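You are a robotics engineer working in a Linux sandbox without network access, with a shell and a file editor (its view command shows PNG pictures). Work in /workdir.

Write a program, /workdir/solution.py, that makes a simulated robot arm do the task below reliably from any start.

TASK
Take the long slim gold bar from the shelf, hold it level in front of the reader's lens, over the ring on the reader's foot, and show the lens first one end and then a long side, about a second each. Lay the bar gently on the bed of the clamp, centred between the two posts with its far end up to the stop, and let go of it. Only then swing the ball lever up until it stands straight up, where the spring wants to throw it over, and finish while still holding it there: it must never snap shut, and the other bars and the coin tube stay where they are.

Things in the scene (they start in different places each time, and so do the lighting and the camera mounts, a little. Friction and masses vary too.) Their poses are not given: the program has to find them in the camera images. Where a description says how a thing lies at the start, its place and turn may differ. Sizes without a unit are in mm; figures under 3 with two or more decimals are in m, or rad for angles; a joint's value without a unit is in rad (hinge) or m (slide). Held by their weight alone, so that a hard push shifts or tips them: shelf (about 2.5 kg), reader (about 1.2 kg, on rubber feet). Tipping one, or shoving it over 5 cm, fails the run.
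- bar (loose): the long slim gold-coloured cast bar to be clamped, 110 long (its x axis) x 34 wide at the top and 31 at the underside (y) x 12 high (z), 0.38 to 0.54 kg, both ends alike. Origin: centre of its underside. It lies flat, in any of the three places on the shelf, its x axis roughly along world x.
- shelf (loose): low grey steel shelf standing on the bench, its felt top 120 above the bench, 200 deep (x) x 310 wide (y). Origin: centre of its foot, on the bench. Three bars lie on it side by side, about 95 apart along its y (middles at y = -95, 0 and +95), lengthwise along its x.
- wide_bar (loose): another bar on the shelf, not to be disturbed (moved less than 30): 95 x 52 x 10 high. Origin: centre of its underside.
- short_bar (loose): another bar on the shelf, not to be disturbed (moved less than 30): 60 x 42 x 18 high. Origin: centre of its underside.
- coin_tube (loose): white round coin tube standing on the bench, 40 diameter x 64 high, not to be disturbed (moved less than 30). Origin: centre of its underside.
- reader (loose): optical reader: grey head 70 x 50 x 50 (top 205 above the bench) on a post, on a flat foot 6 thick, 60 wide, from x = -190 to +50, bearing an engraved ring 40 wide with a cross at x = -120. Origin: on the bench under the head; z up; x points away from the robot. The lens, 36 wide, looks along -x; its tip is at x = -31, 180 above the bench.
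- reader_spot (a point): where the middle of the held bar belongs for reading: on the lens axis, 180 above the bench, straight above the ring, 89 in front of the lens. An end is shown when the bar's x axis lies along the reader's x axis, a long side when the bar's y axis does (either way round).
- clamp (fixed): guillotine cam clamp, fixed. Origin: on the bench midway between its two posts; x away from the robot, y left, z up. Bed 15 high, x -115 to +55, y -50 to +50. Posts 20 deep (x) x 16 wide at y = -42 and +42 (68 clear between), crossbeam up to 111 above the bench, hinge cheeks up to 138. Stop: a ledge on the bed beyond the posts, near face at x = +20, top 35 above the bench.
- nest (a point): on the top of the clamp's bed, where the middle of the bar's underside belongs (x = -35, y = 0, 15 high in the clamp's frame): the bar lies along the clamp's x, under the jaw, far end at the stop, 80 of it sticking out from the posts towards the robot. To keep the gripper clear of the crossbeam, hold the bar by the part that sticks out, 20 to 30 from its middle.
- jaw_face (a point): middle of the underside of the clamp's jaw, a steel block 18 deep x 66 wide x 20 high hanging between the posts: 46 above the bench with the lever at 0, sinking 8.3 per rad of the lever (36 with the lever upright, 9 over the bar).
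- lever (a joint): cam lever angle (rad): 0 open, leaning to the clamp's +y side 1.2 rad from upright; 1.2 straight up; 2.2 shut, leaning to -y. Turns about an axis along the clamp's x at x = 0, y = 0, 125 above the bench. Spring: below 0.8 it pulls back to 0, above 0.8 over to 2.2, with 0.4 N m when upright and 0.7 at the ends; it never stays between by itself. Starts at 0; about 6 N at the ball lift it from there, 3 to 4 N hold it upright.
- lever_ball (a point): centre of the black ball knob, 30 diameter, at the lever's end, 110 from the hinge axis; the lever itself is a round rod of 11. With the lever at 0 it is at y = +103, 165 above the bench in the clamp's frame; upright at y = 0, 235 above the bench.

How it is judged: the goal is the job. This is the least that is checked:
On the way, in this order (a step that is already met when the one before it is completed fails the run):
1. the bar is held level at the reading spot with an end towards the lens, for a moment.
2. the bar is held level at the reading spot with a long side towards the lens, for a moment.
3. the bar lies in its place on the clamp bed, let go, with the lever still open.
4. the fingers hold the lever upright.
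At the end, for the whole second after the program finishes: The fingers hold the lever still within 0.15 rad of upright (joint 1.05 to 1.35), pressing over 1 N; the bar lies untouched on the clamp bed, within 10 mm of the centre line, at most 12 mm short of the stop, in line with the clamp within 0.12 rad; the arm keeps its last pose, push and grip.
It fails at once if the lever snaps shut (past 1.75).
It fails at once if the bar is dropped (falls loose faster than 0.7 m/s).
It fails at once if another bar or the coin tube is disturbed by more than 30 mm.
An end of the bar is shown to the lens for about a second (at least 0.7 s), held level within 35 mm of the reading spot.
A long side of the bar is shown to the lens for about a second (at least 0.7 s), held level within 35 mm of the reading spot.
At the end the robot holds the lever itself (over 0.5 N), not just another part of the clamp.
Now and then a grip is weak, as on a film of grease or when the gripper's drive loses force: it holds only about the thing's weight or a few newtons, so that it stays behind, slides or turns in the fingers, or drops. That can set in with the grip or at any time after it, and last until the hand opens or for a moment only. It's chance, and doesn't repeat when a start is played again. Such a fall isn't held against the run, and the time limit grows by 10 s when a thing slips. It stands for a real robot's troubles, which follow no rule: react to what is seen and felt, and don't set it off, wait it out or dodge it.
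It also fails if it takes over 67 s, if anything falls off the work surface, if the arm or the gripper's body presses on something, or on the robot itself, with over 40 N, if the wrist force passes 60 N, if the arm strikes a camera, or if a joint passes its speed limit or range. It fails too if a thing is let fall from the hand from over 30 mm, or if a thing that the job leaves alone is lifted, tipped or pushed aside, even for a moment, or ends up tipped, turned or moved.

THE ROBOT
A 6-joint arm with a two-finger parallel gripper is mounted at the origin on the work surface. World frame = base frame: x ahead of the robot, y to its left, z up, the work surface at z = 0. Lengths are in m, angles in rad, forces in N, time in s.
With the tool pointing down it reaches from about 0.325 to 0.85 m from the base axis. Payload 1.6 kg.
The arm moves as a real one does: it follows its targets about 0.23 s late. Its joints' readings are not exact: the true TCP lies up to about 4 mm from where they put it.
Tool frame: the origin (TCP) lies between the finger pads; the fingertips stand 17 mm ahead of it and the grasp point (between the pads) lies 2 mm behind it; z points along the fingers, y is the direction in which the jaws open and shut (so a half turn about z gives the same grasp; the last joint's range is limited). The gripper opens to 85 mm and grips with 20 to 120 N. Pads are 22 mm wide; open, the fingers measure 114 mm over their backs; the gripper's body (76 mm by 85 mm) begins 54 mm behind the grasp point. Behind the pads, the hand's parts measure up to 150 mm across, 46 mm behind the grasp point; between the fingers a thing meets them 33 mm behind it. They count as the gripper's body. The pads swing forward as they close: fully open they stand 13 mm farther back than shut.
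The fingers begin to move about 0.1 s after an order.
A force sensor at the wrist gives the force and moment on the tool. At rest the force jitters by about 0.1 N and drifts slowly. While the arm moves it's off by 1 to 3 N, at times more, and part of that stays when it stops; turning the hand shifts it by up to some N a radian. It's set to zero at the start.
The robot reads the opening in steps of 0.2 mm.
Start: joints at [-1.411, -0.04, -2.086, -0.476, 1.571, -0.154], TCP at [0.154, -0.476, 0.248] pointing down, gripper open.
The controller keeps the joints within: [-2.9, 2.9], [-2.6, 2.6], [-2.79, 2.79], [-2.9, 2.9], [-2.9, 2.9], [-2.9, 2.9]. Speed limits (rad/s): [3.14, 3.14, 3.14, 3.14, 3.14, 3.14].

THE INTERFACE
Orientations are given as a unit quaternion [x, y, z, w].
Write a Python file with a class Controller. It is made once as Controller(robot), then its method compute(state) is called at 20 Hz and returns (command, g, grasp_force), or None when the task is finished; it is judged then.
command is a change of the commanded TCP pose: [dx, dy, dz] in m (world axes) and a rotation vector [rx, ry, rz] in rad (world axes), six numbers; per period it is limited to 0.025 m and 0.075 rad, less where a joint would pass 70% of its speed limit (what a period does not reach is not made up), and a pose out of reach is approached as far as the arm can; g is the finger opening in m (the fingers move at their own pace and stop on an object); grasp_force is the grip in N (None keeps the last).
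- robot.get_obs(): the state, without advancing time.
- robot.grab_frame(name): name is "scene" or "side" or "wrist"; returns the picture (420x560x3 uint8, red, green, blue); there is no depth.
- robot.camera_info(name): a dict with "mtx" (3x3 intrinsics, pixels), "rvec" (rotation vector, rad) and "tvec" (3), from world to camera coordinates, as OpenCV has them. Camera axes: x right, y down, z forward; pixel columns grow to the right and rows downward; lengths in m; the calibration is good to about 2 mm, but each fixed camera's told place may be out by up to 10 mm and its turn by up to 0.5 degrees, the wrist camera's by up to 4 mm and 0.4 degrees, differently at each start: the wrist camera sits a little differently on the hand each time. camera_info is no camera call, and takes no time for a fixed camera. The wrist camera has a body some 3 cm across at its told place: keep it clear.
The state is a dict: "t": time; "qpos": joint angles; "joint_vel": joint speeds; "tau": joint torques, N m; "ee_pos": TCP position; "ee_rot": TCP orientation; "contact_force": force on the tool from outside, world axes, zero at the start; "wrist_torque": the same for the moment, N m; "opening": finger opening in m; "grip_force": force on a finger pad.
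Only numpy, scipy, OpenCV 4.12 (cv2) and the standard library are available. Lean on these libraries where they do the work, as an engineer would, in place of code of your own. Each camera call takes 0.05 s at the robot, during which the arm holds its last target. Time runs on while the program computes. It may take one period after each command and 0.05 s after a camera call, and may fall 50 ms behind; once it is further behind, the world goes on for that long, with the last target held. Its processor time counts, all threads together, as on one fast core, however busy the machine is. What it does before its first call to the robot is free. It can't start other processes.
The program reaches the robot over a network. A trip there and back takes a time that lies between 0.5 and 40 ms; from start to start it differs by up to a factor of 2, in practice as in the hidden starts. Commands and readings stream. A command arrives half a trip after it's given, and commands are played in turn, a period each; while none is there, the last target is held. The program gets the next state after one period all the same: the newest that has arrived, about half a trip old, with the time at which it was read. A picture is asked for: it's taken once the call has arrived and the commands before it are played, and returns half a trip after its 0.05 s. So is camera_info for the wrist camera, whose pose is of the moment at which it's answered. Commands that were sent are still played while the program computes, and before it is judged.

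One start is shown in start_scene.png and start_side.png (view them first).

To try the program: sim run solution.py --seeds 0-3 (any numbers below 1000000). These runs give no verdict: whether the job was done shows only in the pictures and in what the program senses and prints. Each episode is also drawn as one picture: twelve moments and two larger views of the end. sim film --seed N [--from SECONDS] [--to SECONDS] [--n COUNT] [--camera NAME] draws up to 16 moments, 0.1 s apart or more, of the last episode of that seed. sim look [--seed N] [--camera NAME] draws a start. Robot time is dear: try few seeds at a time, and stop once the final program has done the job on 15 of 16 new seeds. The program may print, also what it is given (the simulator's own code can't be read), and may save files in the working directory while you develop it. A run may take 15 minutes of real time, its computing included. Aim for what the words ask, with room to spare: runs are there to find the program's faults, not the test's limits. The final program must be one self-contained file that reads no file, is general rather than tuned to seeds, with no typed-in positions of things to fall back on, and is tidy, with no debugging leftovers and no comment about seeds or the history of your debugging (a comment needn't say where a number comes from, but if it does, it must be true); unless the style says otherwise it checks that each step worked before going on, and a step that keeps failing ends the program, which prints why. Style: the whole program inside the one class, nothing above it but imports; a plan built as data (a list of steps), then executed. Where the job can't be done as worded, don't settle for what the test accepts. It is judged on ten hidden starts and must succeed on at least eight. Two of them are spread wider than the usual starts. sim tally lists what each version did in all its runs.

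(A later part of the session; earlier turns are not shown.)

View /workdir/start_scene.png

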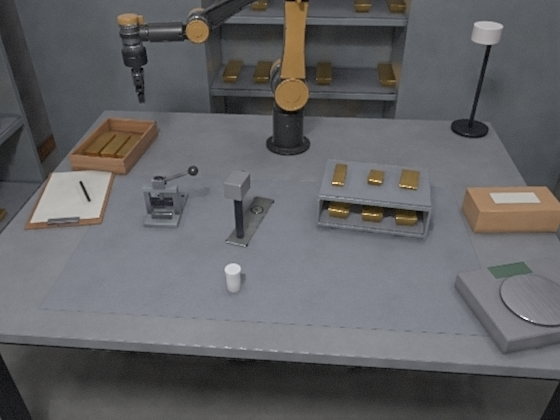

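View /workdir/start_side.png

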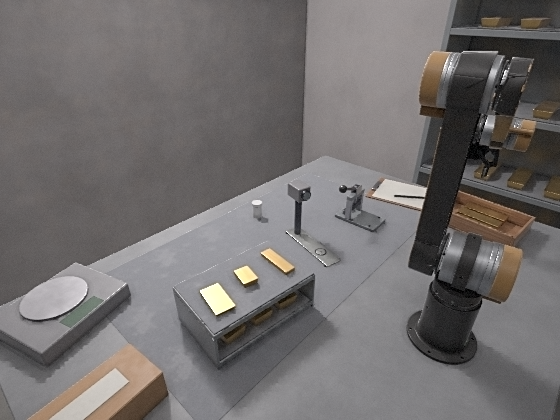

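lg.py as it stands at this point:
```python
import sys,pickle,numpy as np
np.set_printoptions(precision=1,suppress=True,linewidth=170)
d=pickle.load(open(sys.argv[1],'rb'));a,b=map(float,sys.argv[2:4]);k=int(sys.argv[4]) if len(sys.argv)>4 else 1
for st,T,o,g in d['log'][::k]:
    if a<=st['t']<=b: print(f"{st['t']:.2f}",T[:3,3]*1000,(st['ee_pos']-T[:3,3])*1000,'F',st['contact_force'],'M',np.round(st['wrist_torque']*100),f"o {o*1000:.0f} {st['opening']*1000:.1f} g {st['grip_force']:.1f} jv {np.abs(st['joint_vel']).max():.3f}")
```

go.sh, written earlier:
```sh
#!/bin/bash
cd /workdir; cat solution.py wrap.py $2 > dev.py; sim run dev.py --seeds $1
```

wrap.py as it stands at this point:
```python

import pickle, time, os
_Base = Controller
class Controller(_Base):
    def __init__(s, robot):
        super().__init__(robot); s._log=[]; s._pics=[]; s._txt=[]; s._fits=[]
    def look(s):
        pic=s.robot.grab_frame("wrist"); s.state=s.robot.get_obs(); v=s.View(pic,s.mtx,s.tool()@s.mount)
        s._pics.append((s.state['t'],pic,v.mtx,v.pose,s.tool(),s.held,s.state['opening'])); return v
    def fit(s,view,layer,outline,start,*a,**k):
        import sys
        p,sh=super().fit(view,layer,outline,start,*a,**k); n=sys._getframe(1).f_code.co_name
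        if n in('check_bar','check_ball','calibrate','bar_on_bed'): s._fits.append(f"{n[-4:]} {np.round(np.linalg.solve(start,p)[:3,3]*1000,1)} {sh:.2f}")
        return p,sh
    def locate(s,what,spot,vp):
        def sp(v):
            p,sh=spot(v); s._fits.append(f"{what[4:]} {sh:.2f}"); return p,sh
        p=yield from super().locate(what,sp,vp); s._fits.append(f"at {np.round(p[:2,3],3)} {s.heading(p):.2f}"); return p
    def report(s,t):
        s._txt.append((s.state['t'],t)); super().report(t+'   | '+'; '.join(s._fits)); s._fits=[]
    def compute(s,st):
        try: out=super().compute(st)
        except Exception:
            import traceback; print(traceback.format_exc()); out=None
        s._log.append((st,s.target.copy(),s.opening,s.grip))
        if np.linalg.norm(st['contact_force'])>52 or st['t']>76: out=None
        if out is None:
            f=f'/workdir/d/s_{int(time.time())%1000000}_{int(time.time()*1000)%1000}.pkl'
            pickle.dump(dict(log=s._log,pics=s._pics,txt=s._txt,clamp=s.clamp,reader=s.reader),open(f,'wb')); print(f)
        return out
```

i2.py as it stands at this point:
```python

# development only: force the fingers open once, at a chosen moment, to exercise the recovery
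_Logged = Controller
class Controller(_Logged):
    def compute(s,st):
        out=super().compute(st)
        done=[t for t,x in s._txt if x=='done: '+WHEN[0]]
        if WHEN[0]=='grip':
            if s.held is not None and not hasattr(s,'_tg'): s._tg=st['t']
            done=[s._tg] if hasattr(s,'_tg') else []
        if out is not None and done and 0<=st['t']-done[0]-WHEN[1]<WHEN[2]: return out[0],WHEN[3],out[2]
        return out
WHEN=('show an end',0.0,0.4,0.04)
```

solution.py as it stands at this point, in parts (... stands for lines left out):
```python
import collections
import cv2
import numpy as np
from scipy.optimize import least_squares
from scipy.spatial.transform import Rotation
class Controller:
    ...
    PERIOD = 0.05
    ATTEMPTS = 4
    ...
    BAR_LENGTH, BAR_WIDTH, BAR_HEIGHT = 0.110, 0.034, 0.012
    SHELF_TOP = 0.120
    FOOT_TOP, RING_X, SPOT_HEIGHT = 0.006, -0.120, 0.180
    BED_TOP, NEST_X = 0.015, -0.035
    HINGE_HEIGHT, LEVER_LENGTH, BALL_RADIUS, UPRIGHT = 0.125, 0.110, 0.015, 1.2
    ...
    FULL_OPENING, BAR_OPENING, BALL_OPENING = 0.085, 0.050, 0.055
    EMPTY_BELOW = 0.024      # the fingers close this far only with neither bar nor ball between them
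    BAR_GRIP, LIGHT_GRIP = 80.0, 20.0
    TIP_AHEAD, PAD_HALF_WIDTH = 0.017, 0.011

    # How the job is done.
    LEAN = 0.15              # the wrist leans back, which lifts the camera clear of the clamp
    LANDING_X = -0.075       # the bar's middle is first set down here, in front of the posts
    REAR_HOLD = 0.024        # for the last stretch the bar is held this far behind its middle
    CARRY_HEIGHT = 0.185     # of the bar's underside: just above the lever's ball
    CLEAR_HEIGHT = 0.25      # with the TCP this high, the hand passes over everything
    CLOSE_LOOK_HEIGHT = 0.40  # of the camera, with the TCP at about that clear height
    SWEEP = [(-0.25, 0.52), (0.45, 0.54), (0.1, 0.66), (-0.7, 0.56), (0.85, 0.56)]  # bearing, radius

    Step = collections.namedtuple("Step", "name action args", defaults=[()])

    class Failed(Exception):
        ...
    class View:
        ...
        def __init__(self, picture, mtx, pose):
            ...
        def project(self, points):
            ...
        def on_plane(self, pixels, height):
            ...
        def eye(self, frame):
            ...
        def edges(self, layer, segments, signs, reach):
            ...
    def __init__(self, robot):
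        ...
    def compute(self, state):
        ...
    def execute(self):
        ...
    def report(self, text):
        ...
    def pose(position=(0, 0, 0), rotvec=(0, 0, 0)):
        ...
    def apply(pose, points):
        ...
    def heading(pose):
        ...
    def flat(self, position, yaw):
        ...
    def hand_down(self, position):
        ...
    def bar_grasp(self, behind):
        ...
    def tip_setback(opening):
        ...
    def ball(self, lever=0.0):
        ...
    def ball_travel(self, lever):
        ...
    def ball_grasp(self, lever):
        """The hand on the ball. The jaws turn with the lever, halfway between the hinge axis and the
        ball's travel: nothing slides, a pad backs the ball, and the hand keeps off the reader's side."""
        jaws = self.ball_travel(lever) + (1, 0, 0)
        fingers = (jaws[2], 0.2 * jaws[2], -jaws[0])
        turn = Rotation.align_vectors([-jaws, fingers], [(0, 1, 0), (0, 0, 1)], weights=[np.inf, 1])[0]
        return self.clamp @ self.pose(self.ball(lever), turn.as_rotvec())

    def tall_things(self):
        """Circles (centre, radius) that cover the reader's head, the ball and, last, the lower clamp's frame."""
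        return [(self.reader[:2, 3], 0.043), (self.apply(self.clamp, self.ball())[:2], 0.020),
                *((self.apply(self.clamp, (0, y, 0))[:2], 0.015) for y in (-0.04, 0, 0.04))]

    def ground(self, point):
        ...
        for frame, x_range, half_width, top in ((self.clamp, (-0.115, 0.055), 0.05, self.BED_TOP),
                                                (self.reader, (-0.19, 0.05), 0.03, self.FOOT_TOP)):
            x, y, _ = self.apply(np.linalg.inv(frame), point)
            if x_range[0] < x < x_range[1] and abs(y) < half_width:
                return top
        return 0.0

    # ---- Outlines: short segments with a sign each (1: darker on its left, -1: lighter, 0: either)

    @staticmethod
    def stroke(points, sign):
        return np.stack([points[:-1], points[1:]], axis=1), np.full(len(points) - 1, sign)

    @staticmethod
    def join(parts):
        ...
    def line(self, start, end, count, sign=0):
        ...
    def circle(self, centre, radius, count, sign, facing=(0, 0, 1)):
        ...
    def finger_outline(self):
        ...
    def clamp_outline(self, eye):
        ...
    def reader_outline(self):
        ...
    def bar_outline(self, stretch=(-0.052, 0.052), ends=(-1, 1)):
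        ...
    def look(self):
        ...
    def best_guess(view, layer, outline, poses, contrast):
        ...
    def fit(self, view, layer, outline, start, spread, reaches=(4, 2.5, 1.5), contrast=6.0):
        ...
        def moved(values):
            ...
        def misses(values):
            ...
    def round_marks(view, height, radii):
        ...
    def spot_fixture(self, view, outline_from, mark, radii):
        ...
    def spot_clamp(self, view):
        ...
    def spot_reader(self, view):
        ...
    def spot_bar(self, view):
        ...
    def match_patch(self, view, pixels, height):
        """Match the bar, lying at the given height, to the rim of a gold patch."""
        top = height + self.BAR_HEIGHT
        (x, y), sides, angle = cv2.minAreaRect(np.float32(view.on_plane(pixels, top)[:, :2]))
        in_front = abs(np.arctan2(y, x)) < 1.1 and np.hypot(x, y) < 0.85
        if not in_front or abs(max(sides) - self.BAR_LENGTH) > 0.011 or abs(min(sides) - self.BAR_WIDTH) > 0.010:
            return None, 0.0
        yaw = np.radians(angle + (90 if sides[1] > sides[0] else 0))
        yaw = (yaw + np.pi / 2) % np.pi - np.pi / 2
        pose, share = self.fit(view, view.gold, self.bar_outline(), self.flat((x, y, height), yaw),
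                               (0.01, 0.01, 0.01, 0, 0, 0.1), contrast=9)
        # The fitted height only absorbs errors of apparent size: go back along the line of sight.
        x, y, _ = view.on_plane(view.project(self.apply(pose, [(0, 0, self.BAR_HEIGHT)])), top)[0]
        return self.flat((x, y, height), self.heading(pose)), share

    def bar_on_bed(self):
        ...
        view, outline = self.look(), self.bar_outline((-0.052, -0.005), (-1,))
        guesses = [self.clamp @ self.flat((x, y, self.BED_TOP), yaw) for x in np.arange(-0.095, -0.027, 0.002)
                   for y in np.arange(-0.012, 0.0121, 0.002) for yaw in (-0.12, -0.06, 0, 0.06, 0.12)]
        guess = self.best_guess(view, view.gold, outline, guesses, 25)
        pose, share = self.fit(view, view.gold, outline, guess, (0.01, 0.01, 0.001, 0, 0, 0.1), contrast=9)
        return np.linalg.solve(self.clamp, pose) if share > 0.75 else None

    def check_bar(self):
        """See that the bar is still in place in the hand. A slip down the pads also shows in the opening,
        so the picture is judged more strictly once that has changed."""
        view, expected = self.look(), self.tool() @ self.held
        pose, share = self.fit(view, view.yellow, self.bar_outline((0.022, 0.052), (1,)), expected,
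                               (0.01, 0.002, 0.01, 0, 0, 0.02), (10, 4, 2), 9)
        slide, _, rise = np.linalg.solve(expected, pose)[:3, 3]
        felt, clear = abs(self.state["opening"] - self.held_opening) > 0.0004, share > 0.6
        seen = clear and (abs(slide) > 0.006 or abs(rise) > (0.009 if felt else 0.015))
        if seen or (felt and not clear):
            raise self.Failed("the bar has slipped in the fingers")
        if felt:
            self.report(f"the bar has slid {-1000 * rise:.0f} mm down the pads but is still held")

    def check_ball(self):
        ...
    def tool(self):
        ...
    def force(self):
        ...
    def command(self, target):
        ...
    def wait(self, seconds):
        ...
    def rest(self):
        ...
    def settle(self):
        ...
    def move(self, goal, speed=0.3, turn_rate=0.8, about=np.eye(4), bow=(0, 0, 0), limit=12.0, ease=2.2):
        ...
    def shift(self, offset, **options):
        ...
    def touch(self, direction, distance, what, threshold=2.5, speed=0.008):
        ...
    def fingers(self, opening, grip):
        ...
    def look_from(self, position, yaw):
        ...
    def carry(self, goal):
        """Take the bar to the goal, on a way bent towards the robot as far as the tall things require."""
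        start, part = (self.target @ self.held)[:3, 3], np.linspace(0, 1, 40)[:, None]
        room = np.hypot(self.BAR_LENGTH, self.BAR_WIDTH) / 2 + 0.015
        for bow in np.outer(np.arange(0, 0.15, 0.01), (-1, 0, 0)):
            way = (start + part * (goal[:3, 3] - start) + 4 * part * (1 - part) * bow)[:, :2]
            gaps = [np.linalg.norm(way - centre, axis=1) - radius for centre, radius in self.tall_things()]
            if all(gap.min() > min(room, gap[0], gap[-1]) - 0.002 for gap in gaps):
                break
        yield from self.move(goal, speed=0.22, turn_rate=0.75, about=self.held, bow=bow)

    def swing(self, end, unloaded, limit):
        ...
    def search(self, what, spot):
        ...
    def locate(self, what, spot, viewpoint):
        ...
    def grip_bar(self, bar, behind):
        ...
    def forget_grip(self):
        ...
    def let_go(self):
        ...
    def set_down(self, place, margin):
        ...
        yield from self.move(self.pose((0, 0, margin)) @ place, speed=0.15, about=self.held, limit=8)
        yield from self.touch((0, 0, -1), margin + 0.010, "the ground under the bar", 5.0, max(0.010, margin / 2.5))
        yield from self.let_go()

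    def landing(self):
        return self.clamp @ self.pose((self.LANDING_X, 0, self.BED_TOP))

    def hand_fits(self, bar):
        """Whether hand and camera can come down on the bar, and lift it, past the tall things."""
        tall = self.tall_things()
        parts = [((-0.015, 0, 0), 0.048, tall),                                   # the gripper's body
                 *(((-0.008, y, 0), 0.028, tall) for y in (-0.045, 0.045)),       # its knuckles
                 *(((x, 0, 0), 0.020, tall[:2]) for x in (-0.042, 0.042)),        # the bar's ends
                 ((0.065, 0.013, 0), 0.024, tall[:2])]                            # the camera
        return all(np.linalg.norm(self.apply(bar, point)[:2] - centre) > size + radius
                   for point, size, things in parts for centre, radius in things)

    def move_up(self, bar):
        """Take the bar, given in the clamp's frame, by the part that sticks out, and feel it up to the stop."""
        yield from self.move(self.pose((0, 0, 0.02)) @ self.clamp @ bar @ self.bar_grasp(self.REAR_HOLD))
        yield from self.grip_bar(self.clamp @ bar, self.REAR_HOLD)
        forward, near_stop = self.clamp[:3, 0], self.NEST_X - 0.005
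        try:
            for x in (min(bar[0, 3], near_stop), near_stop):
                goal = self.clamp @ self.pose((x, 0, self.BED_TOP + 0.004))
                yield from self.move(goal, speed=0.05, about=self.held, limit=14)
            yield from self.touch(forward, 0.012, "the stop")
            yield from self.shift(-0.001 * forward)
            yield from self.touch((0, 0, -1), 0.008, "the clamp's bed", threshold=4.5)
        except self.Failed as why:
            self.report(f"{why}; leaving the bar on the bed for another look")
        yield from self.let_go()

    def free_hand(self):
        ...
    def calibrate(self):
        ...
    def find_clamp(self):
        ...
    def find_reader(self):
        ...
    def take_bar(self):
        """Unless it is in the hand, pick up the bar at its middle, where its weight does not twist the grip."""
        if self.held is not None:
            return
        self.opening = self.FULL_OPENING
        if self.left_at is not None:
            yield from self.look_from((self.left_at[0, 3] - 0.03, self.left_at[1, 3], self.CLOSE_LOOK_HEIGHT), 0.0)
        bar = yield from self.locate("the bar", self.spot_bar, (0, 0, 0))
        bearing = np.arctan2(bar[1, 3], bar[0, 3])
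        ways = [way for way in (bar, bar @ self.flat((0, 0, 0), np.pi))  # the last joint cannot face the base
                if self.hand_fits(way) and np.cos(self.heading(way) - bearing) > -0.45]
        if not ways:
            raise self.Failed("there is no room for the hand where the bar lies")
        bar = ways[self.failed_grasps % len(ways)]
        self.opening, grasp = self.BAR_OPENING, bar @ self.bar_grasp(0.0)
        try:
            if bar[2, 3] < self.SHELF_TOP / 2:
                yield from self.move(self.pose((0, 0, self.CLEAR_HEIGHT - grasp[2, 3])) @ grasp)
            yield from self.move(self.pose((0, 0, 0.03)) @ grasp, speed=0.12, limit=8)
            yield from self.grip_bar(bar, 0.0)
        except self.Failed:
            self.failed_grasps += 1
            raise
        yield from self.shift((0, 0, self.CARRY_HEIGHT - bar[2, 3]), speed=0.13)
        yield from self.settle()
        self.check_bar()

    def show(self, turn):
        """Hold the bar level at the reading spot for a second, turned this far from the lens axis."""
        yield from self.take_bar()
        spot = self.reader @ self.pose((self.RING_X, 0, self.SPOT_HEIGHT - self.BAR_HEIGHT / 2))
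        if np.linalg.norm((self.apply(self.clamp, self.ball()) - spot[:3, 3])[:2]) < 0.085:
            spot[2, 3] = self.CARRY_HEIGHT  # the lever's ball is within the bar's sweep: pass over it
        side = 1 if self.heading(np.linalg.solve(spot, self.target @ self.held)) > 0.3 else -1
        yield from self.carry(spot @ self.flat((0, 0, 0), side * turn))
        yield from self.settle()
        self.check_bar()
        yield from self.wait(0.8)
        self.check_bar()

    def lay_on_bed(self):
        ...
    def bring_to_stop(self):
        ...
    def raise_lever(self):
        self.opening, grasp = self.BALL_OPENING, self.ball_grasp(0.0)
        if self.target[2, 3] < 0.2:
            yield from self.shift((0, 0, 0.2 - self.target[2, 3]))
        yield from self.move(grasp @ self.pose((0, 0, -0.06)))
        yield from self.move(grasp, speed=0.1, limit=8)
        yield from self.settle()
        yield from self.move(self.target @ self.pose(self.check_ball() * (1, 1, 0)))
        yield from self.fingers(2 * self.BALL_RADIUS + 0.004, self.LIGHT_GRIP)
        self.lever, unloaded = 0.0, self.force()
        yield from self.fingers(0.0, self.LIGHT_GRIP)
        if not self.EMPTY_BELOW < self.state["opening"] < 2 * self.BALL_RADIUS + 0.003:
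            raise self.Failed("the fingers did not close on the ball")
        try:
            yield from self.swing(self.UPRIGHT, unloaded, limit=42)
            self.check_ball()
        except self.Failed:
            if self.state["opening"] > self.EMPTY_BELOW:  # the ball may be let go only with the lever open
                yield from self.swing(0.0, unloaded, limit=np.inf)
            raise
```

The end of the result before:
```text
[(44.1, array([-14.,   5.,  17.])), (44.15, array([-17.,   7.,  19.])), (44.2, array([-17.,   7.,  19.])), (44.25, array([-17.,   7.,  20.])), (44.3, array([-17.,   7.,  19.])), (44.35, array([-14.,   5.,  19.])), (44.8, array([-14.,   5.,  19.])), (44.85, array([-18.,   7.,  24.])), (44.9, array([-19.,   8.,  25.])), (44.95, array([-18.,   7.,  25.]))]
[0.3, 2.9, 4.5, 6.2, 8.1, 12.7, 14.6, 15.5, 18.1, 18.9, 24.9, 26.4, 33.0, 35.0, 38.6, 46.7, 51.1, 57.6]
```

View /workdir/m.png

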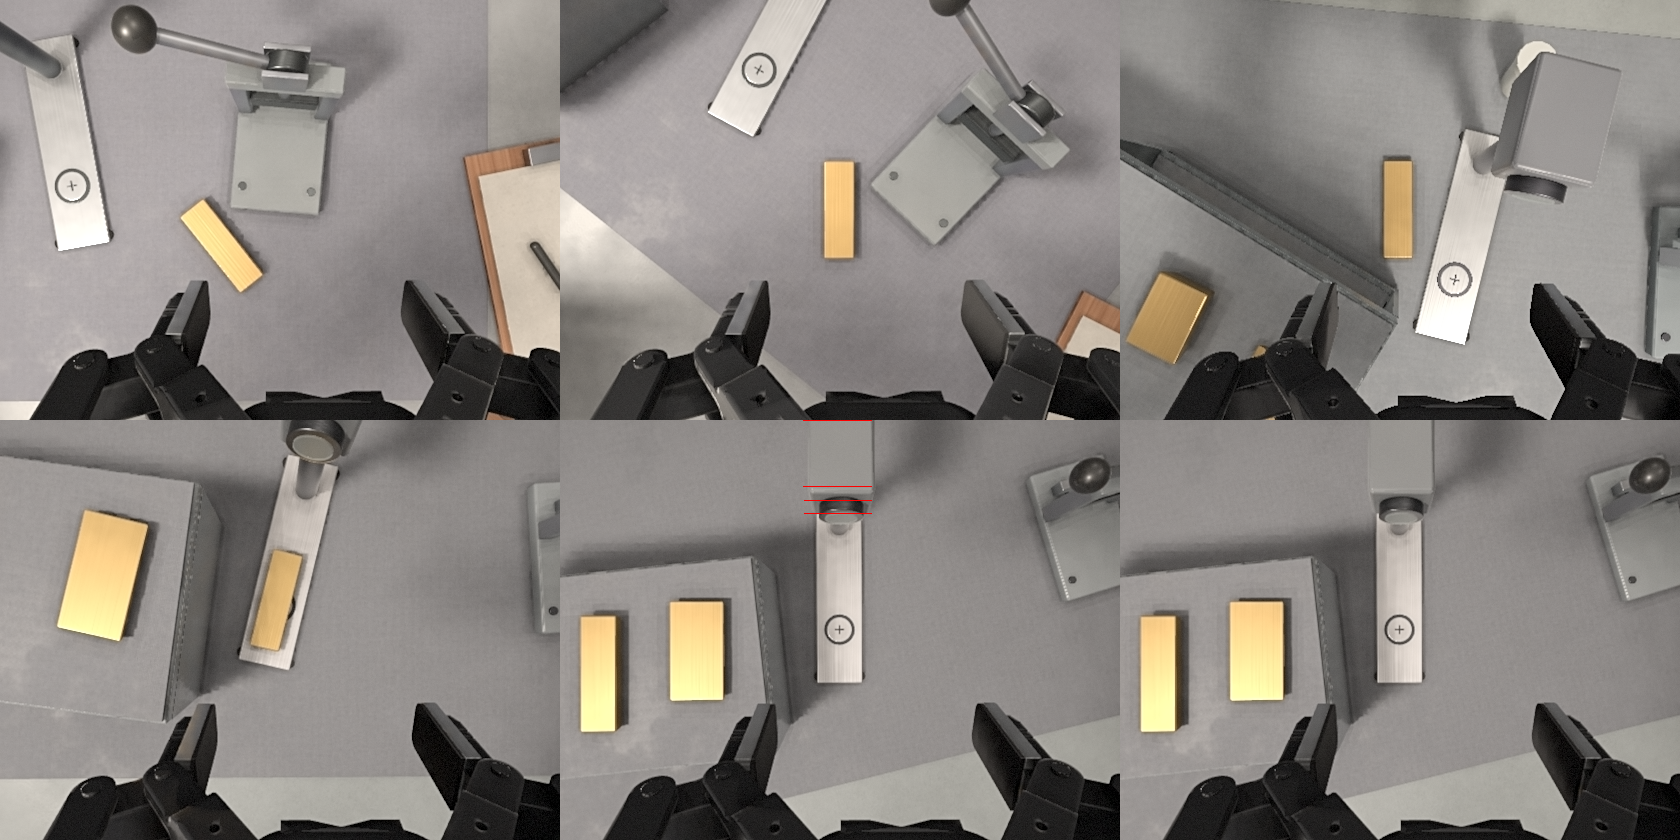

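```bash
cd /workdir; python3 lg.py d/s_215009_828.pkl 41.2 46 2; sim film --seed 10 --from 20.4 --to 21.6 --n 12 --camera wrist
```

```text
41.20 [ 488.7 -307.2   36.1] [ 0.2 -0.6 -3.7] F [-7.1  3.8  9.5] M [100. 126.  20.] o 50 50.1 g 4.8 jv 0.036
41.30 [ 488.7 -307.2   36.1] [ 0.  -0.4 -3.1] F [-0.1 -0.4 -0.1] M [ 3. 12.  2.] o 50 50.1 g 0.0 jv 0.056
41.40 [ 488.7 -307.2   36.1] [ 0.2 -0.5 -1.6] F [-0.3 -0.7 -0.4] M [ 3. 10.  1.] o 50 50.1 g 0.0 jv 0.038
41.50 [ 488.7 -307.2   36.1] [ 0.3 -0.6 -0.5] F [ 0.1 -0.6 -0.2] M [ 3. 10.  2.] o 0 50.1 g 0.0 jv 0.024
41.60 [ 488.7 -307.2   36.1] [ 0.4 -0.7  0.3] F [ 0.  -0.7 -0.3] M [ 2. 10.  1.] o 0 45.4 g 0.0 jv 0.013
41.70 [ 488.7 -307.2   36.1] [ 0.7 -0.6  0.8] F [-0.6  0.   7.4] M [11.  9.  3.] o 0 30.9 g 48.5 jv 0.064
41.80 [ 488.7 -307.2   36.1] [ 0.7 -0.7  1.1] F [ 1.1 -1.   0.9] M [ -5. -10.   0.] o 0 29.9 g 80.7 jv 0.002
41.90 [ 488.7 -306.8   36.2] [ 0.6 -1.   1. ] F [ 1.1 -1.2  1.7] M [-10. -13.  -1.] o 0 29.9 g 80.8 jv 0.003
42.00 [ 489.2 -306.5   36.2] [ 0.1 -1.3  1. ] F [ 1.3 -1.1  2.2] M [-10. -17.  -1.] o 0 29.9 g 80.9 jv 0.003
42.10 [ 492.5 -306.7   36.2] [-3.4 -0.9  1. ] F [ 1.2 -1.3  2.7] M [-12. -19.  -1.] o 0 29.9 g 80.9 jv 0.003
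42.20 [ 498.4 -307.3   36.2] [-9.4 -0.4  1. ] F [ 1.7 -1.8  5.2] M [-24. -32.  -2.] o 0 29.9 g 81.2 jv 0.009
42.30 [ 505.9 -307.9   36.2] [-16.2  -0.3   1. ] F [-1.6  0.5  3.3] M [25. 26.  7.] o 0 29.9 g 81.1 jv 0.071
42.40 [ 513.3 -308.6   36.2] [-20.1  -0.6   1. ] F [-2.3 -0.5  2.5] M [ 6. 29.  0.] o 0 29.9 g 80.9 jv 0.154
42.50 [ 519.3 -309.1   36.2] [-19.5  -0.3   1.1] F [-2.  -0.5  3.3] M [ 7. 28.  1.] o 0 29.9 g 81.0 jv 0.197
42.60 [ 522.6 -309.4   36.2] [-15.5  -0.2   1.1] F [-1.4 -0.7  3.6] M [ 9. 27.  2.] o 0 29.9 g 81.1 jv 0.200
42.70 [ 523.  -309.4   36.2] [-9.3 -0.4  1.1] F [-1.5 -0.7  4.9] M [ 9. 25.  1.] o 0 29.9 g 81.2 jv 0.166
42.80 [ 523.  -309.4   36.2] [-4.5 -0.6  1.1] F [-1.4 -0.3  5.4] M [10. 26.  2.] o 0 29.9 g 81.3 jv 0.106
42.90 [ 523.  -309.4   36.2] [-1.9 -0.7  1.1] F [-1.6 -0.3  5.7] M [12. 28.  2.] o 0 29.9 g 81.3 jv 0.052
43.00 [ 523.  -309.4   36.2] [-0.7 -0.7  1.1] F [-2.  -0.2  6. ] M [11. 29.  2.] o 0 29.9 g 81.3 jv 0.023
43.10 [ 523.8 -309.5   36.2] [-1.  -0.7  1.1] F [-2.1 -0.2  5.9] M [12. 30.  2.] o 0 29.9 g 81.3 jv 0.010
43.20 [ 524.6 -309.5   36.2] [-1.5 -0.7  1.1] F [-2.  -0.1  6. ] M [13. 30.  2.] o 0 29.9 g 81.3 jv 0.012
43.30 [ 525.4 -309.6   36.2] [-1.8 -0.7  1.1] F [-2.1 -0.3  6.1] M [13. 30.  2.] o 0 29.9 g 81.3 jv 0.019
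43.40 [ 526.2 -309.7   36.2] [-1.9 -0.7  1.2] F [-2.  -0.3  6. ] M [13. 30.  2.] o 0 29.9 g 81.3 jv 0.020
43.50 [ 527.  -309.7   36.2] [-2.  -0.7  1.2] F [-2.  -0.3  5.8] M [12. 31.  2.] o 0 29.9 g 81.3 jv 0.022
43.60 [ 527.8 -309.8   36.2] [-2.  -0.7  1.1] F [-2.2 -0.3  6.2] M [12. 30.  2.] o 0 29.9 g 81.3 jv 0.024
43.70 [ 528.6 -309.9   36.2] [-2.1 -0.7  1.2] F [-1.9 -0.7  5.8] M [13. 30.  2.] o 0 29.9 g 81.3 jv 0.025
43.80 [ 529.4 -310.    36.2] [-2.  -0.6  1.1] F [-1.8 -0.3  6.1] M [13. 30.  3.] o 0 29.9 g 81.3 jv 0.024
43.90 [ 530.2 -310.    36.2] [-2.1 -0.6  1.1] F [-2.  -0.2  5.9] M [12. 29.  2.] o 0 29.9 g 81.3 jv 0.024
44.00 [ 531.  -310.1   36.2] [-2.1 -0.6  1.1] F [-2.  -0.4  5.8] M [13. 30.  2.] o 0 29.9 g 81.3 jv 0.025
44.10 [ 528.5 -309.9   36.2] [ 0.7 -0.9  1.1] F [-13.9   5.3  16.7] M [122. 225.  18.] o 0 29.9 g 82.7 jv 0.014
44.20 [ 528.  -309.8   36.2] [ 1.2 -1.   1.1] F [-16.7   6.7  19.5] M [148. 270.  22.] o 0 29.9 g 83.0 jv 0.002
44.30 [ 528.  -309.8   36.2] [ 1.2 -1.   1.1] F [-16.7   6.7  19.5] M [148. 269.  23.] o 0 29.9 g 83.0 jv 0.001
44.40 [ 528.  -309.8   36.2] [ 1.2 -0.9  1. ] F [-11.9   3.5  16.5] M [ 90. 186.  13.] o 0 29.9 g 82.7 jv 0.009
44.50 [ 528.  -309.8   35.4] [ 1.2 -1.   1.9] F [-8.6  1.5 13.4] M [ 53. 133.   8.] o 0 29.9 g 82.3 jv 0.004
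44.60 [ 528.  -309.8   34.6] [ 1.1 -0.9  2.7] F [-7.   0.7 11.5] M [ 35. 109.   5.] o 0 29.9 g 82.0 jv 0.005
44.70 [ 528.  -309.8   33.8] [ 1.2 -0.9  3.5] F [-7.3  0.8 10.8] M [ 41. 116.   5.] o 0 29.9 g 81.9 jv 0.015
44.80 [ 528.  -309.8   37.3] [ 1.2 -1.  -0. ] F [-14.    5.   19.4] M [124. 223.  15.] o 0 29.9 g 83.0 jv 0.023
44.90 [ 528.  -309.8   37.3] [ 1.2 -1.  -0.1] F [-18.6   7.7  25.2] M [175. 293.  21.] o 50 29.9 g 83.8 jv 0.002
45.00 [ 528.  -309.8   37.3] [ 0.9 -0.6 -0.7] F [-0.6  0.1 -0.5] M [ 7. 14.  2.] o 50 34.8 g 0.0 jv 0.064
45.10 [ 528.  -309.8   37.3] [ 0.7  0.2 -1.3] F [ 0.1 -0.4 -0. ] M [ 3. 10.  1.] o 50 49.1 g 0.0 jv 0.014
45.20 [ 528.  -309.8   37.3] [ 0.5  0.6 -1.3] F [-0.  -0.4 -0.1] M [ 3. 10.  1.] o 50 50.1 g 0.0 jv 0.014
45.30 [ 528.  -309.8   38.5] [ 0.4  0.5 -2. ] F [ 0.1 -0.4  0. ] M [ 2. 11.  2.] o 50 50.1 g 0.0 jv 0.014
45.40 [ 528.  -309.8   47. ] [ 0.3  0.2 -9.9] F [ 0.1 -0.6 -0.1] M [ 2. 11.  1.] o 50 50.1 g 0.0 jv 0.015
45.50 [ 528.  -309.8   57.6] [ -0.1  -0.1 -19.1] F [ 0.3 -0.7 -0.2] M [ 2. 11.  2.] o 50 50.1 g 0.0 jv 0.085
45.60 [ 528.  -309.8   62.3] [ -0.3  -0.6 -18.7] F [ 0.2 -0.4 -0.5] M [ 3. 11.  2.] o 50 50.1 g 0.0 jv 0.184
45.70 [ 523.2 -309.4   62.1] [  4.6  -1.6 -10.7] F [-0.4 -0.5  0.6] M [ 2. 10.  1.] o 50 50.1 g 0.0 jv 0.197
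45.80 [ 510.2 -308.3   61.6] [17.6 -2.5 -3.9] F [ 0.1 -0.1  0.2] M [1. 8. 2.] o 50 50.1 g 0.0 jv 0.136
45.90 [ 493.3 -306.8   61. ] [32.  -2.2 -0.5] F [1.  0.1 0.5] M [6. 4. 2.] o 50 50.1 g 0.0 jv 0.171
46.00 [ 477.7 -305.5   60.4] [38.6 -3.   0.5] F [ 0.2 -1.2  0.5] M [-3. 11.  1.] o 50 50.1 g 0.0 jv 0.320
picture: /workdir/pics/part_5_10.png
```

```bash
cd /workdir; python3 - <<'E'
s=open('solution.py').read()
def rep(a,b):
    global s
    assert s.count(a)==1,(a,s.count(a)); s=s.replace(a,b)
a=s.index("    def tall_things(");b=s.index("    # ---- Outlines")
s=s[:a]+'''    def gap(self, points, frame, x_range, y_range):
        """The level distance from world points to a rectangle given in the frame; 0 inside it."""
        local = self.apply(np.linalg.inv(frame), points)[..., :2]
        return np.linalg.norm(local - np.clip(local, *zip(x_range, y_range)), axis=-1)

    def gaps(self, points, height):
        """The gaps from world points to each of the things that stand taller than this height."""
        things = [(0.205, self.reader, (-0.031, 0.052), (-0.025, 0.025)),   # the reader's head and lens
                  (0.180, self.clamp, (-0.015, 0.015), (0.020, 0.118)),     # the open lever
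                  (0.138, self.clamp, (-0.013, 0.030), (-0.050, 0.050))]    # the clamp's frame
        return np.array([self.gap(points, *footprint) for top, *footprint in things if top > height])

    def ground(self, point):
        """The height of what lies under a point away from the shelf: clamp's bed, reader's foot or bench."""
        if self.gap(point, self.clamp, (-0.115, 0.055), (-0.05, 0.05)) == 0:
            return self.BED_TOP
        return self.FOOT_TOP if self.gap(point, self.reader, (-0.19, 0.05), (-0.03, 0.03)) == 0 else 0.0

'''+s[b:]
rep('''        room = np.hypot(self.BAR_LENGTH, self.BAR_WIDTH) / 2 + 0.015
''','')
rep('''            way = (start + part * (goal[:3, 3] - start) + 4 * part * (1 - part) * bow)[:, :2]
            gaps = [np.linalg.norm(way - centre, axis=1) - radius for centre, radius in self.tall_things()]
            if all(gap.min() > min(room, gap[0], gap[-1]) - 0.002 for gap in gaps):
''','''            way = start + part * (goal[:3, 3] - start) + 4 * part * (1 - part) * bow
            if all(gap.min() > min(self.BAR_ROOM, gap[0], gap[-1]) - 0.002 for gap in self.gaps(way, 0.15)):
''')
rep("    CARRY_HEIGHT =","    BAR_ROOM = 0.075         # kept free around the carried bar's middle, however it is turned\n    CARRY_HEIGHT =")
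rep('''        if np.linalg.norm((self.apply(self.clamp, self.ball()) - spot[:3, 3])[:2]) < 0.085:
            spot[2, 3] = self.CARRY_HEIGHT  # the lever's ball is within the bar's sweep: pass over it
''','''        if self.gaps(spot[:3, 3], spot[2, 3]).min() < self.BAR_ROOM - 0.008:
            spot[2, 3] = self.CARRY_HEIGHT  # the bar would sweep close by the lever's ball: stay above it
''')
a=s.index("    def hand_fits(");b=s.index("    def move_up(")
s=s[:a]+'''    def hand_fits(self, bar, behind):
        """Whether the hand can come straight down to this grasp past the reader and the clamp."""
        parts = [(-0.018, 0, 0.048, 0.05),                                   # x, y, radius, height of: the body,
                 (-0.008, -0.05, 0.022, 0.0), (-0.008, 0.05, 0.022, 0.0),    # the fingers
                 (0.065, 0.013, 0.018, 0.14)]                                # and the camera
        return all(self.gaps(self.apply(bar, (x - behind, y, 0)), height).min() > radius + 0.007
                   for x, y, radius, height in parts)

'''+s[b:]
a=s.index("        bearing = np.arctan2(bar[1, 3]");b=s.index("        except self.Failed:\n            self.failed_grasps")
s=s[:a]+'''        bearing = np.arctan2(bar[1, 3], bar[0, 3])
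        ways = [way for way in (bar, bar @ self.flat((0, 0, 0), np.pi))
                if np.cos(self.heading(way) - bearing) > -0.45]  # the last joint cannot face the base
        holds = [(way, behind) for behind in (0.0, self.REAR_HOLD) for way in ways if self.hand_fits(way, behind)]
        if not holds:
            raise self.Failed("there is no room for the hand where the bar lies")
        bar, behind = holds[self.failed_grasps % len(holds)]
        self.opening, grasp = self.BAR_OPENING, bar @ self.bar_grasp(behind)
        try:
            if bar[2, 3] < self.SHELF_TOP / 2:
                yield from self.move(self.pose((0, 0, self.CLEAR_HEIGHT - grasp[2, 3])) @ grasp)
            yield from self.move(self.pose((0, 0, 0.03)) @ grasp, speed=0.12, limit=8)
            yield from self.grip_bar(bar, behind)
'''+s[b:]
rep('''"""Unless it is in the hand, pick up the bar at its middle, where its weight does not twist the grip."""''','''"""Unless it is in the hand, pick up the bar: room allowing at its middle, where its weight does
        not twist the grip."""''')
a=s.index("        pose, share = self.fit(view, view.gold, self.bar_outline(), self.flat");b=s.index("    def check_bar(")
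s=s[:a]+'''        return self.fit_lying_bar(view, self.bar_outline(), self.flat((x, y, height), yaw))

    def fit_lying_bar(self, view, outline, guess):
        """Match the bar lying flat at the guess's height. In the fit the height is left free, to absorb
        errors of apparent size; it is then put right along the line of sight."""
        pose, share = self.fit(view, view.gold, outline, guess, (0.01, 0.01, 0.01, 0, 0, 0.1), contrast=9)
        middle = self.apply(pose, [outline[0].mean(axis=(0, 1))])
        shift = view.on_plane(view.project(middle), guess[2, 3] + self.BAR_HEIGHT) - middle
        return self.pose(shift[0]) @ pose, share

    def bar_on_bed(self):
        """The bar's pose in the clamp's frame, from the part that sticks out, or None if it is not there."""
        view, outline = self.look(), self.bar_outline((-0.052, -0.005), (-1,))
        guesses = [self.clamp @ self.flat((x, y, self.BED_TOP), yaw) for x in np.arange(-0.095, -0.027, 0.002)
                   for y in np.arange(-0.012, 0.0121, 0.002) for yaw in (-0.12, -0.06, 0, 0.06, 0.12)]
        pose, share = self.fit_lying_bar(view, outline, self.best_guess(view, view.gold, outline, guesses, 25))
        return np.linalg.solve(self.clamp, pose) if share > 0.75 else None

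'''+s[b:]
rep('0.012, "the stop")','0.012, "the stop", speed=0.006)')
open('solution.py','w').write(s)
w=open('wrap.py').read()
w=w.replace("pickle.dump(","L=s._log; F=np.array([np.linalg.norm(x[0]['contact_force']) for x in L]); print('peaks',[(t2,round(float(max([f for f,x in zip(F,L) if t1<=x[0]['t']<=t2],default=0)))) for t1,t2 in zip([0]+[round(a,1) for a,b in s._txt if 'done' in b],[round(a,1) for a,b in s._txt if 'done' in b])])\n            pickle.dump(")
open('wrap.py','w').write(w)
E
(cat inj.py; echo "WHEN=('show an end',0.0,0.4,0.04)") > i2.py; ./go.sh 0 i2.py; ./go.sh 10-11
```

```text
seed 0: ran (56.82 s, 0.72 s of it while the program computed)
  peaks (forces smoothed over 0.04 s; joint_speed as a share of its limit): {'wrist_N': 22.41, 'joint_speed': 0.56}
  printed:
      0.3 s  done: calibrate the wrist camera   | rate [ 0.7  0.1 -1.2] 1.00
      4.5 s  done: find the clamp   | clamp 0.87; clamp 0.94; at [ 0.536 -0.27 ] 0.06
      6.4 s  done: find the reader   | reader 0.92; reader 1.00; at [0.569 0.045] -0.23
     12.7 s  done: take the bar   | bar 0.72; bar 1.00; at [0.465 0.302] -0.24; _bar [ 1.1 -0.   0.5] 1.00
     15.1 s  done: show an end   | _bar [ 0.4 -0.3 -2.2] 1.00; _bar [ 0.4 -0.3 -2.2] 1.00
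     15.8 s  could not show a long side: the bar has left the fingers   | 
     29.4 s  done: show a long side   | bar 1.00; at [0.455 0.074] -0.25; _bar [ 0.2  0.  -1.4] 1.00; _bar [ 0.4 -0.1 -0.2] 1.00; _bar [ 0.4 -0.1 -0.1] 1.00
     35.6 s  done: lay the bar on the clamp's bed   | _bar [0.2 0.1 0.7] 1.00
     36.3 s  the bar lies 39.2 mm short, -0.9 mm aside, -0.011 rad askew   | 
     44.7 s  the bar lies 1.0 mm short, -0.5 mm aside, 0.004 rad askew   | 
     44.7 s  done: bring the bar up to the stop   | 
     55.5 s  done: raise the lever   | ball [-0.9  0.2  1.3] 0.83; ball [-1.7  0.7  1.4] 0.73
    peaks [(0.3, 0), (4.5, 4), (6.4, 4), (12.7, 9), (15.1, 6), (29.4, 12), (35.6, 7), (44.7, 17), (55.5, 22)]
    /workdir/d/s_215245_807.pkl
seed 0 drawn, picture: /workdir/pics/film_30_0.png
1 run
seed 10: ran (45.98 s, 0.78 s of it while the program computed)
  peaks (forces smoothed over 0.04 s; joint_speed as a share of its limit): {'wrist_N': 18.4, 'joint_speed': 0.48}
  printed:
      0.3 s  done: calibrate the wrist camera   | rate [ 1.3 -0.6 -1.2] 1.00
      4.5 s  done: find the clamp   | clamp 0.89; clamp 0.95; at [ 0.587 -0.315] -0.09
      6.2 s  done: find the reader   | reader 1.00; reader 1.00; at [ 0.619 -0.053] 0.18
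     12.7 s  done: take the bar   | bar 0.00; bar 0.00; bar 0.72; bar 1.00; at [0.417 0.213] -0.02; _bar [0.8 0.2 0.6] 1.00
     15.5 s  done: show an end   | _bar [1.2 0.4 2.7] 1.00; _bar [1.2 0.3 2.5] 1.00
     18.9 s  done: show a long side   | _bar [0.9 0.2 0.6] 1.00; _bar [0.9 0.2 0.7] 1.00
     24.4 s  done: lay the bar on the clamp's bed   | _bar [1.1 0.3 3.2] 1.00
     25.4 s  the bar lies 38.9 mm short, -1.0 mm aside, 0.001 rad askew   | 
     33.8 s  the bar lies 1.5 mm short, -0.5 mm aside, 0.004 rad askew   | 
     33.8 s  done: bring the bar up to the stop   | 
     44.7 s  done: raise the lever   | ball [-0.7  0.2  0.3] 0.88; ball [-0.9  0.2  0.9] 0.85
    peaks [(0.3, 0), (4.5, 4), (6.2, 2), (12.7, 11), (15.5, 6), (18.9, 5), (24.4, 7), (33.8, 19), (44.7, 14)]
    /workdir/d/s_215317_364.pkl
seed 11: ran (52.87 s, 0.88 s of it while the program computed)
  peaks (forces smoothed over 0.04 s; joint_speed as a share of its limit): {'wrist_N': 15.65, 'joint_speed': 0.47}
  printed:
      0.3 s  done: calibrate the wrist camera   | rate [ 1.5  0.  -2.2] 1.00
      4.6 s  done: find the clamp   | clamp 0.85; clamp 0.77; at [ 0.627 -0.318] 0.05
      6.4 s  done: find the reader   | reader 0.81; reader 1.00; at [ 0.693 -0.065] -0.15
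     14.2 s  done: take the bar   | bar 0.00; bar 0.00; bar 0.00; bar 1.00; bar 1.00; at [0.568 0.264] -0.34; _bar [ 0.4 -0.4  0. ] 1.00
     16.9 s  done: show an end   | _bar [ 0.5 -0.2 -0. ] 1.00; _bar [ 0.4 -0.1 -0.1] 1.00
     19.6 s  the bar has slid 2 mm down the pads but is still held   | _bar [ 0.5 -0.1 -1.6] 1.00
     20.4 s  the bar has slid 2 mm down the pads but is still held   | _bar [ 0.5 -0.1 -1.6] 1.00
     20.4 s  done: show a long side   | 
     23.7 s  the bar has slid 3 mm down the pads but is still held   | _bar [-0.   0.1 -3.1] 1.00
     26.3 s  done: lay the bar on the clamp's bed   | 
     27.3 s  the bar lies 39.5 mm short, -1.5 mm aside, -0.002 rad askew   | 
     30.8 s  the hand met something on its way; leaving the bar on the bed for another look   | 
     32.5 s  the bar lies 25.8 mm short, 0.1 mm aside, -0.000 rad askew   | 
     40.6 s  the bar lies 1.5 mm short, -1.1 mm aside, 0.001 rad askew   | 
     40.6 s  done: bring the bar up to the stop   | 
     51.6 s  done: raise the lever   | ball [-3.8  0.7  2. ] 0.71; ball [0.6 0.4 1.4] 0.85
    peaks [(0.3, 0), (4.6, 3), (6.4, 1), (14.2, 7), (16.9, 5), (20.4, 5), (26.3, 7), (40.6, 17), (51.6, 16)]
    /workdir/d/s_215335_457.pkl
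seed 10 drawn, picture: /workdir/pics/film_32_10.png
seed 11 drawn, picture: /workdir/pics/film_32_11.png
2 run
```

```bash
cd /workdir; python3 lg.py d/s_215335_457.pkl 29.6 31.2 1;echo; python3 lg.py d/s_215335_457.pkl 35 39.3 2;
```

```text
29.62 [ 528.5 -324.3   36.2] [ 0.2 -0.5 -0.6] F [ 0.2 -0.1 -0. ] M [-1. 10. -0.] o 0 50.1 g 0.0 jv 0.022
29.67 [ 528.5 -324.3   36.2] [ 0.3 -0.5 -0.2] F [0.1 0.1 0.2] M [-0. 10. -0.] o 0 50.1 g 0.0 jv 0.016
29.72 [ 528.5 -324.3   36.2] [ 0.3 -0.6  0.1] F [ 0.  -0.1 -0. ] M [ 0. 11.  0.] o 0 45.4 g 0.0 jv 0.013
29.77 [ 528.5 -324.3   36.2] [ 0.3 -0.6  0.3] F [ 0.1  0.1 -0. ] M [ 0. 10.  0.] o 0 38.0 g 0.0 jv 0.007
29.82 [ 528.5 -324.3   36.2] [ 0.8 -0.4  0.8] F [-0.2  1.1  5.5] M [17. 18.  3.] o 0 30.9 g 48.5 jv 0.050
29.87 [ 528.5 -324.3   36.2] [ 0.7 -0.4  0.9] F [ 0.7 -0.   1.4] M [-2. -6. -1.] o 0 30.1 g 80.7 jv 0.005
29.92 [ 528.5 -324.3   36.2] [ 0.7 -0.4  1. ] F [0.7 0.  0.8] M [ 2. -1. -1.] o 0 30.1 g 80.7 jv 0.001
29.97 [ 528.5 -324.3   36.2] [ 0.7 -0.4  1. ] F [ 1.1 -0.2  0.8] M [-4. -8. -1.] o 0 30.1 g 80.7 jv 0.002
30.02 [ 528.5 -323.9   37.2] [ 0.7 -0.8 -0.1] F [ 0.8 -0.1  0.7] M [-4. -8. -1.] o 0 30.1 g 80.7 jv 0.002
30.07 [ 528.5 -323.2   39.2] [ 0.8 -1.5 -2. ] F [ 0.9 -0.2  0.9] M [-5. -9. -2.] o 0 30.1 g 80.7 jv 0.003
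30.12 [ 528.4 -322.8   40.2] [ 0.3 -1.8 -3.4] F [ 0.9  0.1 -0.8] M [-0. -2. -0.] o 0 32.1 g 15.3 jv 0.020
30.17 [ 528.9 -322.8   40.2] [-0.4 -1.8 -3.4] F [ 0.8  0.2 -1. ] M [1. 1. 1.] o 0 32.1 g 13.4 jv 0.029
30.22 [ 530.1 -322.7   40.2] [-2.1 -1.9 -3.1] F [ 0.2 -0.2 -1.4] M [-6.  9. -1.] o 0 32.1 g 12.6 jv 0.040
30.27 [ 532.2 -322.7   40.2] [-4.3 -2.  -2.3] F [ 0.1  0.2 -1.2] M [ 1. 11.  1.] o 0 32.1 g 12.1 jv 0.045
30.32 [ 534.9 -322.5   40.2] [-7.  -2.1 -1.5] F [-0.1  0.2 -0.8] M [ 5. 14.  0.] o 0 32.1 g 11.6 jv 0.033
30.37 [ 538.2 -322.4   40.2] [-10.2  -2.3  -1. ] F [ 0.2 -0.5 -0.6] M [-8.  8. -3.] o 0 32.1 g 11.2 jv 0.029
30.42 [ 541.8 -322.2   40.2] [-13.9  -2.4  -1. ] F [-1.   0.8  0.7] M [11. 25.  1.] o 0 32.1 g 11.4 jv 0.049
30.47 [ 545.7 -322.    40.2] [-17.1  -2.8  -0.8] F [-1.9 -0.6 -1.3] M [-5. 32.  1.] o 0 32.1 g 11.1 jv 0.075
30.52 [ 549.5 -321.8   40.2] [-18.7  -3.    0.4] F [-1.   0.8 -0.4] M [ 4. 26.  1.] o 0 32.1 g 10.3 jv 0.127
30.57 [ 553.1 -321.7   40.2] [-19.4  -3.    1.3] F [-0.9  0.1  0.2] M [-2. 27.  0.] o 0 32.1 g 9.5 jv 0.154
30.62 [ 556.4 -321.5   40.2] [-19.5  -2.9   1.7] F [-1.1  0.2 -0.5] M [-4. 26. -1.] o 0 32.1 g 9.2 jv 0.172
30.67 [ 559.1 -321.4   40.2] [-18.8  -2.6   1.7] F [-1.6 -0.2  0.6] M [-3. 28. -0.] o 0 32.1 g 11.3 jv 0.186
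30.72 [ 561.2 -321.3   40.2] [-17.4  -2.3   1.5] F [-1.  -0.3  0.4] M [-3. 28. -1.] o 0 31.9 g 12.1 jv 0.193
30.77 [ 547.3 -323.2   41.7] [0. 0. 0.] F [-7.9  2.  13.9] M [39. 98.  8.] o 0 30.7 g 40.5 jv 0.192
30.82 [ 547.3 -323.2   41.7] [3.6 0.1 0.3] F [-1.6 -0.2  4.2] M [ 1. 30. -0.] o 50 29.2 g 79.8 jv 0.182
30.87 [ 547.3 -323.2   41.7] [6.4 0.5 0.4] F [ 0.1 -0.9  3.3] M [-7. 12. -2.] o 50 29.2 g 79.6 jv 0.073
30.92 [ 547.3 -323.2   41.7] [7.  1.2 0.4] F [-0. -1.  3.] M [-17.  13.  -3.] o 50 29.2 g 79.6 jv 0.029
30.97 [ 547.3 -323.2   41.7] [ 6.3  1.9 -0.4] F [0.7 0.3 0.5] M [5. 4. 1.] o 50 33.9 g 0.0 jv 0.079
31.02 [ 547.3 -323.2   41.7] [ 4.4  2.2 -1.6] F [ 0.2 -0.1 -0.2] M [ 1. 12. -0.] o 50 41.2 g 0.0 jv 0.082
31.07 [ 547.3 -323.2   41.7] [ 3.1  1.9 -1.7] F [-0.   0.1  0.1] M [ 1. 11.  0.] o 50 48.6 g 0.0 jv 0.059
31.12 [ 547.3 -323.2   41.7] [ 2.2  1.4 -1.4] F [0.  0.2 0.2] M [ 0. 11.  0.] o 50 49.9 g 0.0 jv 0.043
31.17 [ 547.3 -323.2   41.7] [ 1.4  0.8 -1. ] F [-0.1  0.3  0.3] M [-0. 11. -0.] o 50 50.1 g 0.0 jv 0.029

35.02 [ 542.1 -322.1   36.2] [ 0.2 -0.8  0.1] F [ 0.2  0.1 -0. ] M [-0. 10.  0.] o 0 45.4 g 0.0 jv 0.011
35.12 [ 542.1 -322.1   36.2] [ 0.7 -0.5  0.7] F [0.3 0.8 4.7] M [12. 13.  3.] o 0 30.9 g 48.5 jv 0.033
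35.23 [ 542.1 -322.1   36.2] [ 0.7 -0.5  0.9] F [0.6 0.3 1. ] M [3. 0. 2.] o 0 30.1 g 80.7 jv 0.002
35.33 [ 542.1 -322.1   37.2] [ 0.7 -0.5 -0. ] F [ 1.  -0.1  0.7] M [-3. -7. -0.] o 0 30.1 g 80.6 jv 0.003
35.42 [ 542.1 -322.2   40.2] [ 0.5 -0.4 -3. ] F [1.  0.2 0.9] M [  4. -11.   0.] o 0 30.1 g 80.6 jv 0.009
35.52 [ 544.6 -322.1   40.2] [-2.6 -0.4 -3. ] F [ 0.7  0.3 -2.3] M [4. 4. 0.] o 0 30.1 g 80.3 jv 0.048
35.62 [ 550.7 -321.8   40.2] [-9.4 -1.  -2.2] F [ 0.1  0.2 -3.4] M [-1. 25. -0.] o 0 30.1 g 80.2 jv 0.041
35.73 [ 557.7 -321.5   40.2] [-16.2  -1.3  -2.1] F [-0.7  0.9 -4. ] M [ 4. 34.  1.] o 0 30.1 g 80.2 jv 0.067
35.83 [ 562.3 -321.2   40.2] [-16.1  -2.2   0.5] F [-0.  -0.2 -2.7] M [-3. 29. -0.] o 0 30.1 g 80.1 jv 0.155
35.92 [ 562.9 -321.2   40.2] [-10.6  -1.8   1.3] F [ 0.1  0.2 -3.7] M [-1. 29. -1.] o 0 30.1 g 80.1 jv 0.158
36.02 [ 562.9 -321.2   40.2] [-5.4 -0.8  1.1] F [ 0.2 -0.4 -3.7] M [-2. 27. -1.] o 0 30.1 g 80.1 jv 0.113
36.12 [ 562.9 -321.2   40.2] [-1.8  0.6  0.8] F [ 0.9  0.6 -3.9] M [12. 20.  3.] o 0 30.1 g 80.1 jv 0.057
36.23 [ 562.9 -321.2   40.2] [-0.7  0.4  0.6] F [ 0.1 -0.2 -3.8] M [-1. 28. -0.] o 0 30.1 g 80.1 jv 0.026
36.33 [ 563.5 -321.2   40.2] [-0.8  0.1  0.6] F [ 0.1  0.  -3.9] M [-1. 29. -0.] o 0 30.1 g 80.1 jv 0.012
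36.42 [ 564.1 -321.2   40.2] [-1.2 -0.1  0.5] F [-0.   0.1 -3.9] M [-1. 30.  0.] o 0 30.1 g 80.1 jv 0.011
36.52 [ 564.7 -321.1   40.2] [-1.5 -0.4  0.5] F [ 0.1  0.1 -3.9] M [-1. 30.  1.] o 0 30.1 g 80.1 jv 0.014
36.62 [ 565.3 -321.1   40.2] [-1.7 -0.7  0.5] F [-0.  -0.1 -4. ] M [-1. 29.  0.] o 0 30.1 g 80.1 jv 0.018
36.73 [ 565.9 -321.1   40.2] [-1.8 -0.8  0.5] F [ 0.   0.  -3.8] M [-1. 30. -0.] o 0 30.1 g 80.1 jv 0.016
36.83 [ 566.5 -321.    40.2] [-1.8 -0.7  0.5] F [ 0.  -0.4 -4. ] M [-1. 30.  0.] o 0 30.1 g 80.1 jv 0.017
36.92 [ 567.1 -321.    40.2] [-1.8 -0.6  0.5] F [-0.  -0.2 -4. ] M [-0. 30. -0.] o 0 30.1 g 80.1 jv 0.018
37.02 [ 567.7 -321.    40.2] [-1.7 -0.6  0.5] F [-0.1 -0.  -4.1] M [-1. 30.  0.] o 0 30.1 g 80.1 jv 0.017
37.12 [ 568.3 -321.    40.2] [-1.7 -0.6  0.5] F [-0.1 -0.1 -3.9] M [-1. 30. -0.] o 0 30.1 g 80.1 jv 0.019
37.23 [ 568.9 -320.9   40.2] [-1.7 -0.6  0.5] F [-0.1  0.1 -3.8] M [-1. 30.  1.] o 0 30.1 g 80.1 jv 0.018
37.33 [ 569.5 -320.9   40.2] [-1.9 -0.6  0.4] F [-1.5  0.4 -3.7] M [ 3. 55. -0.] o 0 30.1 g 80.2 jv 0.014
37.42 [ 570.1 -320.9   40.2] [-2.5 -1.6  0.3] F [-0.5  0.4 -3.8] M [ 1. 41.  1.] o 0 30.1 g 80.2 jv 0.021
37.52 [ 567.  -321.    40.2] [ 0.7 -1.6  0. ] F [-6.1  0.2 -2.8] M [  3. 130.  -1.] o 0 30.1 g 80.3 jv 0.014
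37.62 [ 566.5 -321.    40.2] [ 1.2 -1.5 -0.1] F [-6.2  0.  -2.8] M [ -5. 136.  -5.] o 0 30.1 g 80.3 jv 0.002
37.73 [ 566.5 -321.    40.2] [ 1.2 -1.5 -0.2] F [-3.9 -0.6 -3. ] M [-11.  95.  -7.] o 0 30.1 g 80.3 jv 0.010
37.83 [ 566.5 -321.    40.2] [ 1.  -1.  -0.3] F [ 0.1  0.2 -3.9] M [ 0. 27. -0.] o 0 30.1 g 80.2 jv 0.021
37.92 [ 566.5 -321.    39.8] [ 0.5 -0.4 -0.4] F [-0.1  0.1 -3.9] M [-0. 30. -0.] o 0 30.1 g 80.2 jv 0.016
38.02 [ 566.5 -321.    39. ] [ 0.3 -0.3  0.8] F [-0.2  0.1 -3.8] M [-1. 30.  0.] o 0 30.1 g 80.2 jv 0.009
38.12 [ 566.5 -321.    38.2] [ 0.3 -0.2  1.8] F [-0.   0.1 -3.9] M [-1. 30. -0.] o 0 30.1 g 80.2 jv 0.008
38.23 [ 566.5 -321.    37.4] [ 0.3 -0.2  2.8] F [-0.2  0.1 -4. ] M [-1. 30. -0.] o 0 30.1 g 80.2 jv 0.019
38.33 [ 566.5 -321.    36.6] [ 0.5 -0.4  3.9] F [ 0.1  0.2 -3.9] M [-1. 30.  0.] o 0 30.1 g 80.2 jv 0.015
38.42 [ 566.5 -321.    35.8] [ 0.6 -0.5  4.4] F [ 0.1 -0.2 -3.8] M [-1. 29. -0.] o 0 30.1 g 80.2 jv 0.022
38.52 [ 566.5 -321.    35. ] [ 0.3 -0.5  3.9] F [ 0.1  0.2 -3.6] M [-1. 29.  0.] o 0 30.1 g 80.2 jv 0.028
38.62 [ 566.5 -321.    34.2] [ 0.1 -0.5  3.4] F [ 0.2  0.  -3.2] M [-1. 25. -1.] o 0 30.1 g 80.2 jv 0.025
38.73 [ 566.5 -321.    37.6] [ 0.3 -0.7 -0.4] F [-1.1  0.5  3.2] M [23. 25.  4.] o 0 30.1 g 80.9 jv 0.035
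38.83 [ 566.5 -321.    37.6] [ 0.6 -0.8 -0.4] F [-2.1  0.7  7.7] M [29. 33.  5.] o 50 30.1 g 81.5 jv 0.002
38.92 [ 566.5 -321.    37.6] [ 0.2 -0.6 -1. ] F [ 0.3  0.5 -0.8] M [ 4. 12.  1.] o 50 34.8 g 0.0 jv 0.049
39.02 [ 566.5 -321.    37.6] [-0.1 -0.4 -1.4] F [0.1 0.  0.1] M [ 0. 11. -0.] o 50 49.1 g 0.0 jv 0.023
39.12 [ 566.5 -321.    37.6] [-0.2 -0.4 -0.9] F [ 0.2 -0.1  0.4] M [ 0. 10.  0.] o 50 50.1 g 0.0 jv 0.014
39.23 [ 566.5 -321.    38.9] [-0.1 -0.4 -1.5] F [0.2 0.1 0.3] M [-0. 11.  0.] o 50 50.1 g 0.0 jv 0.011
```

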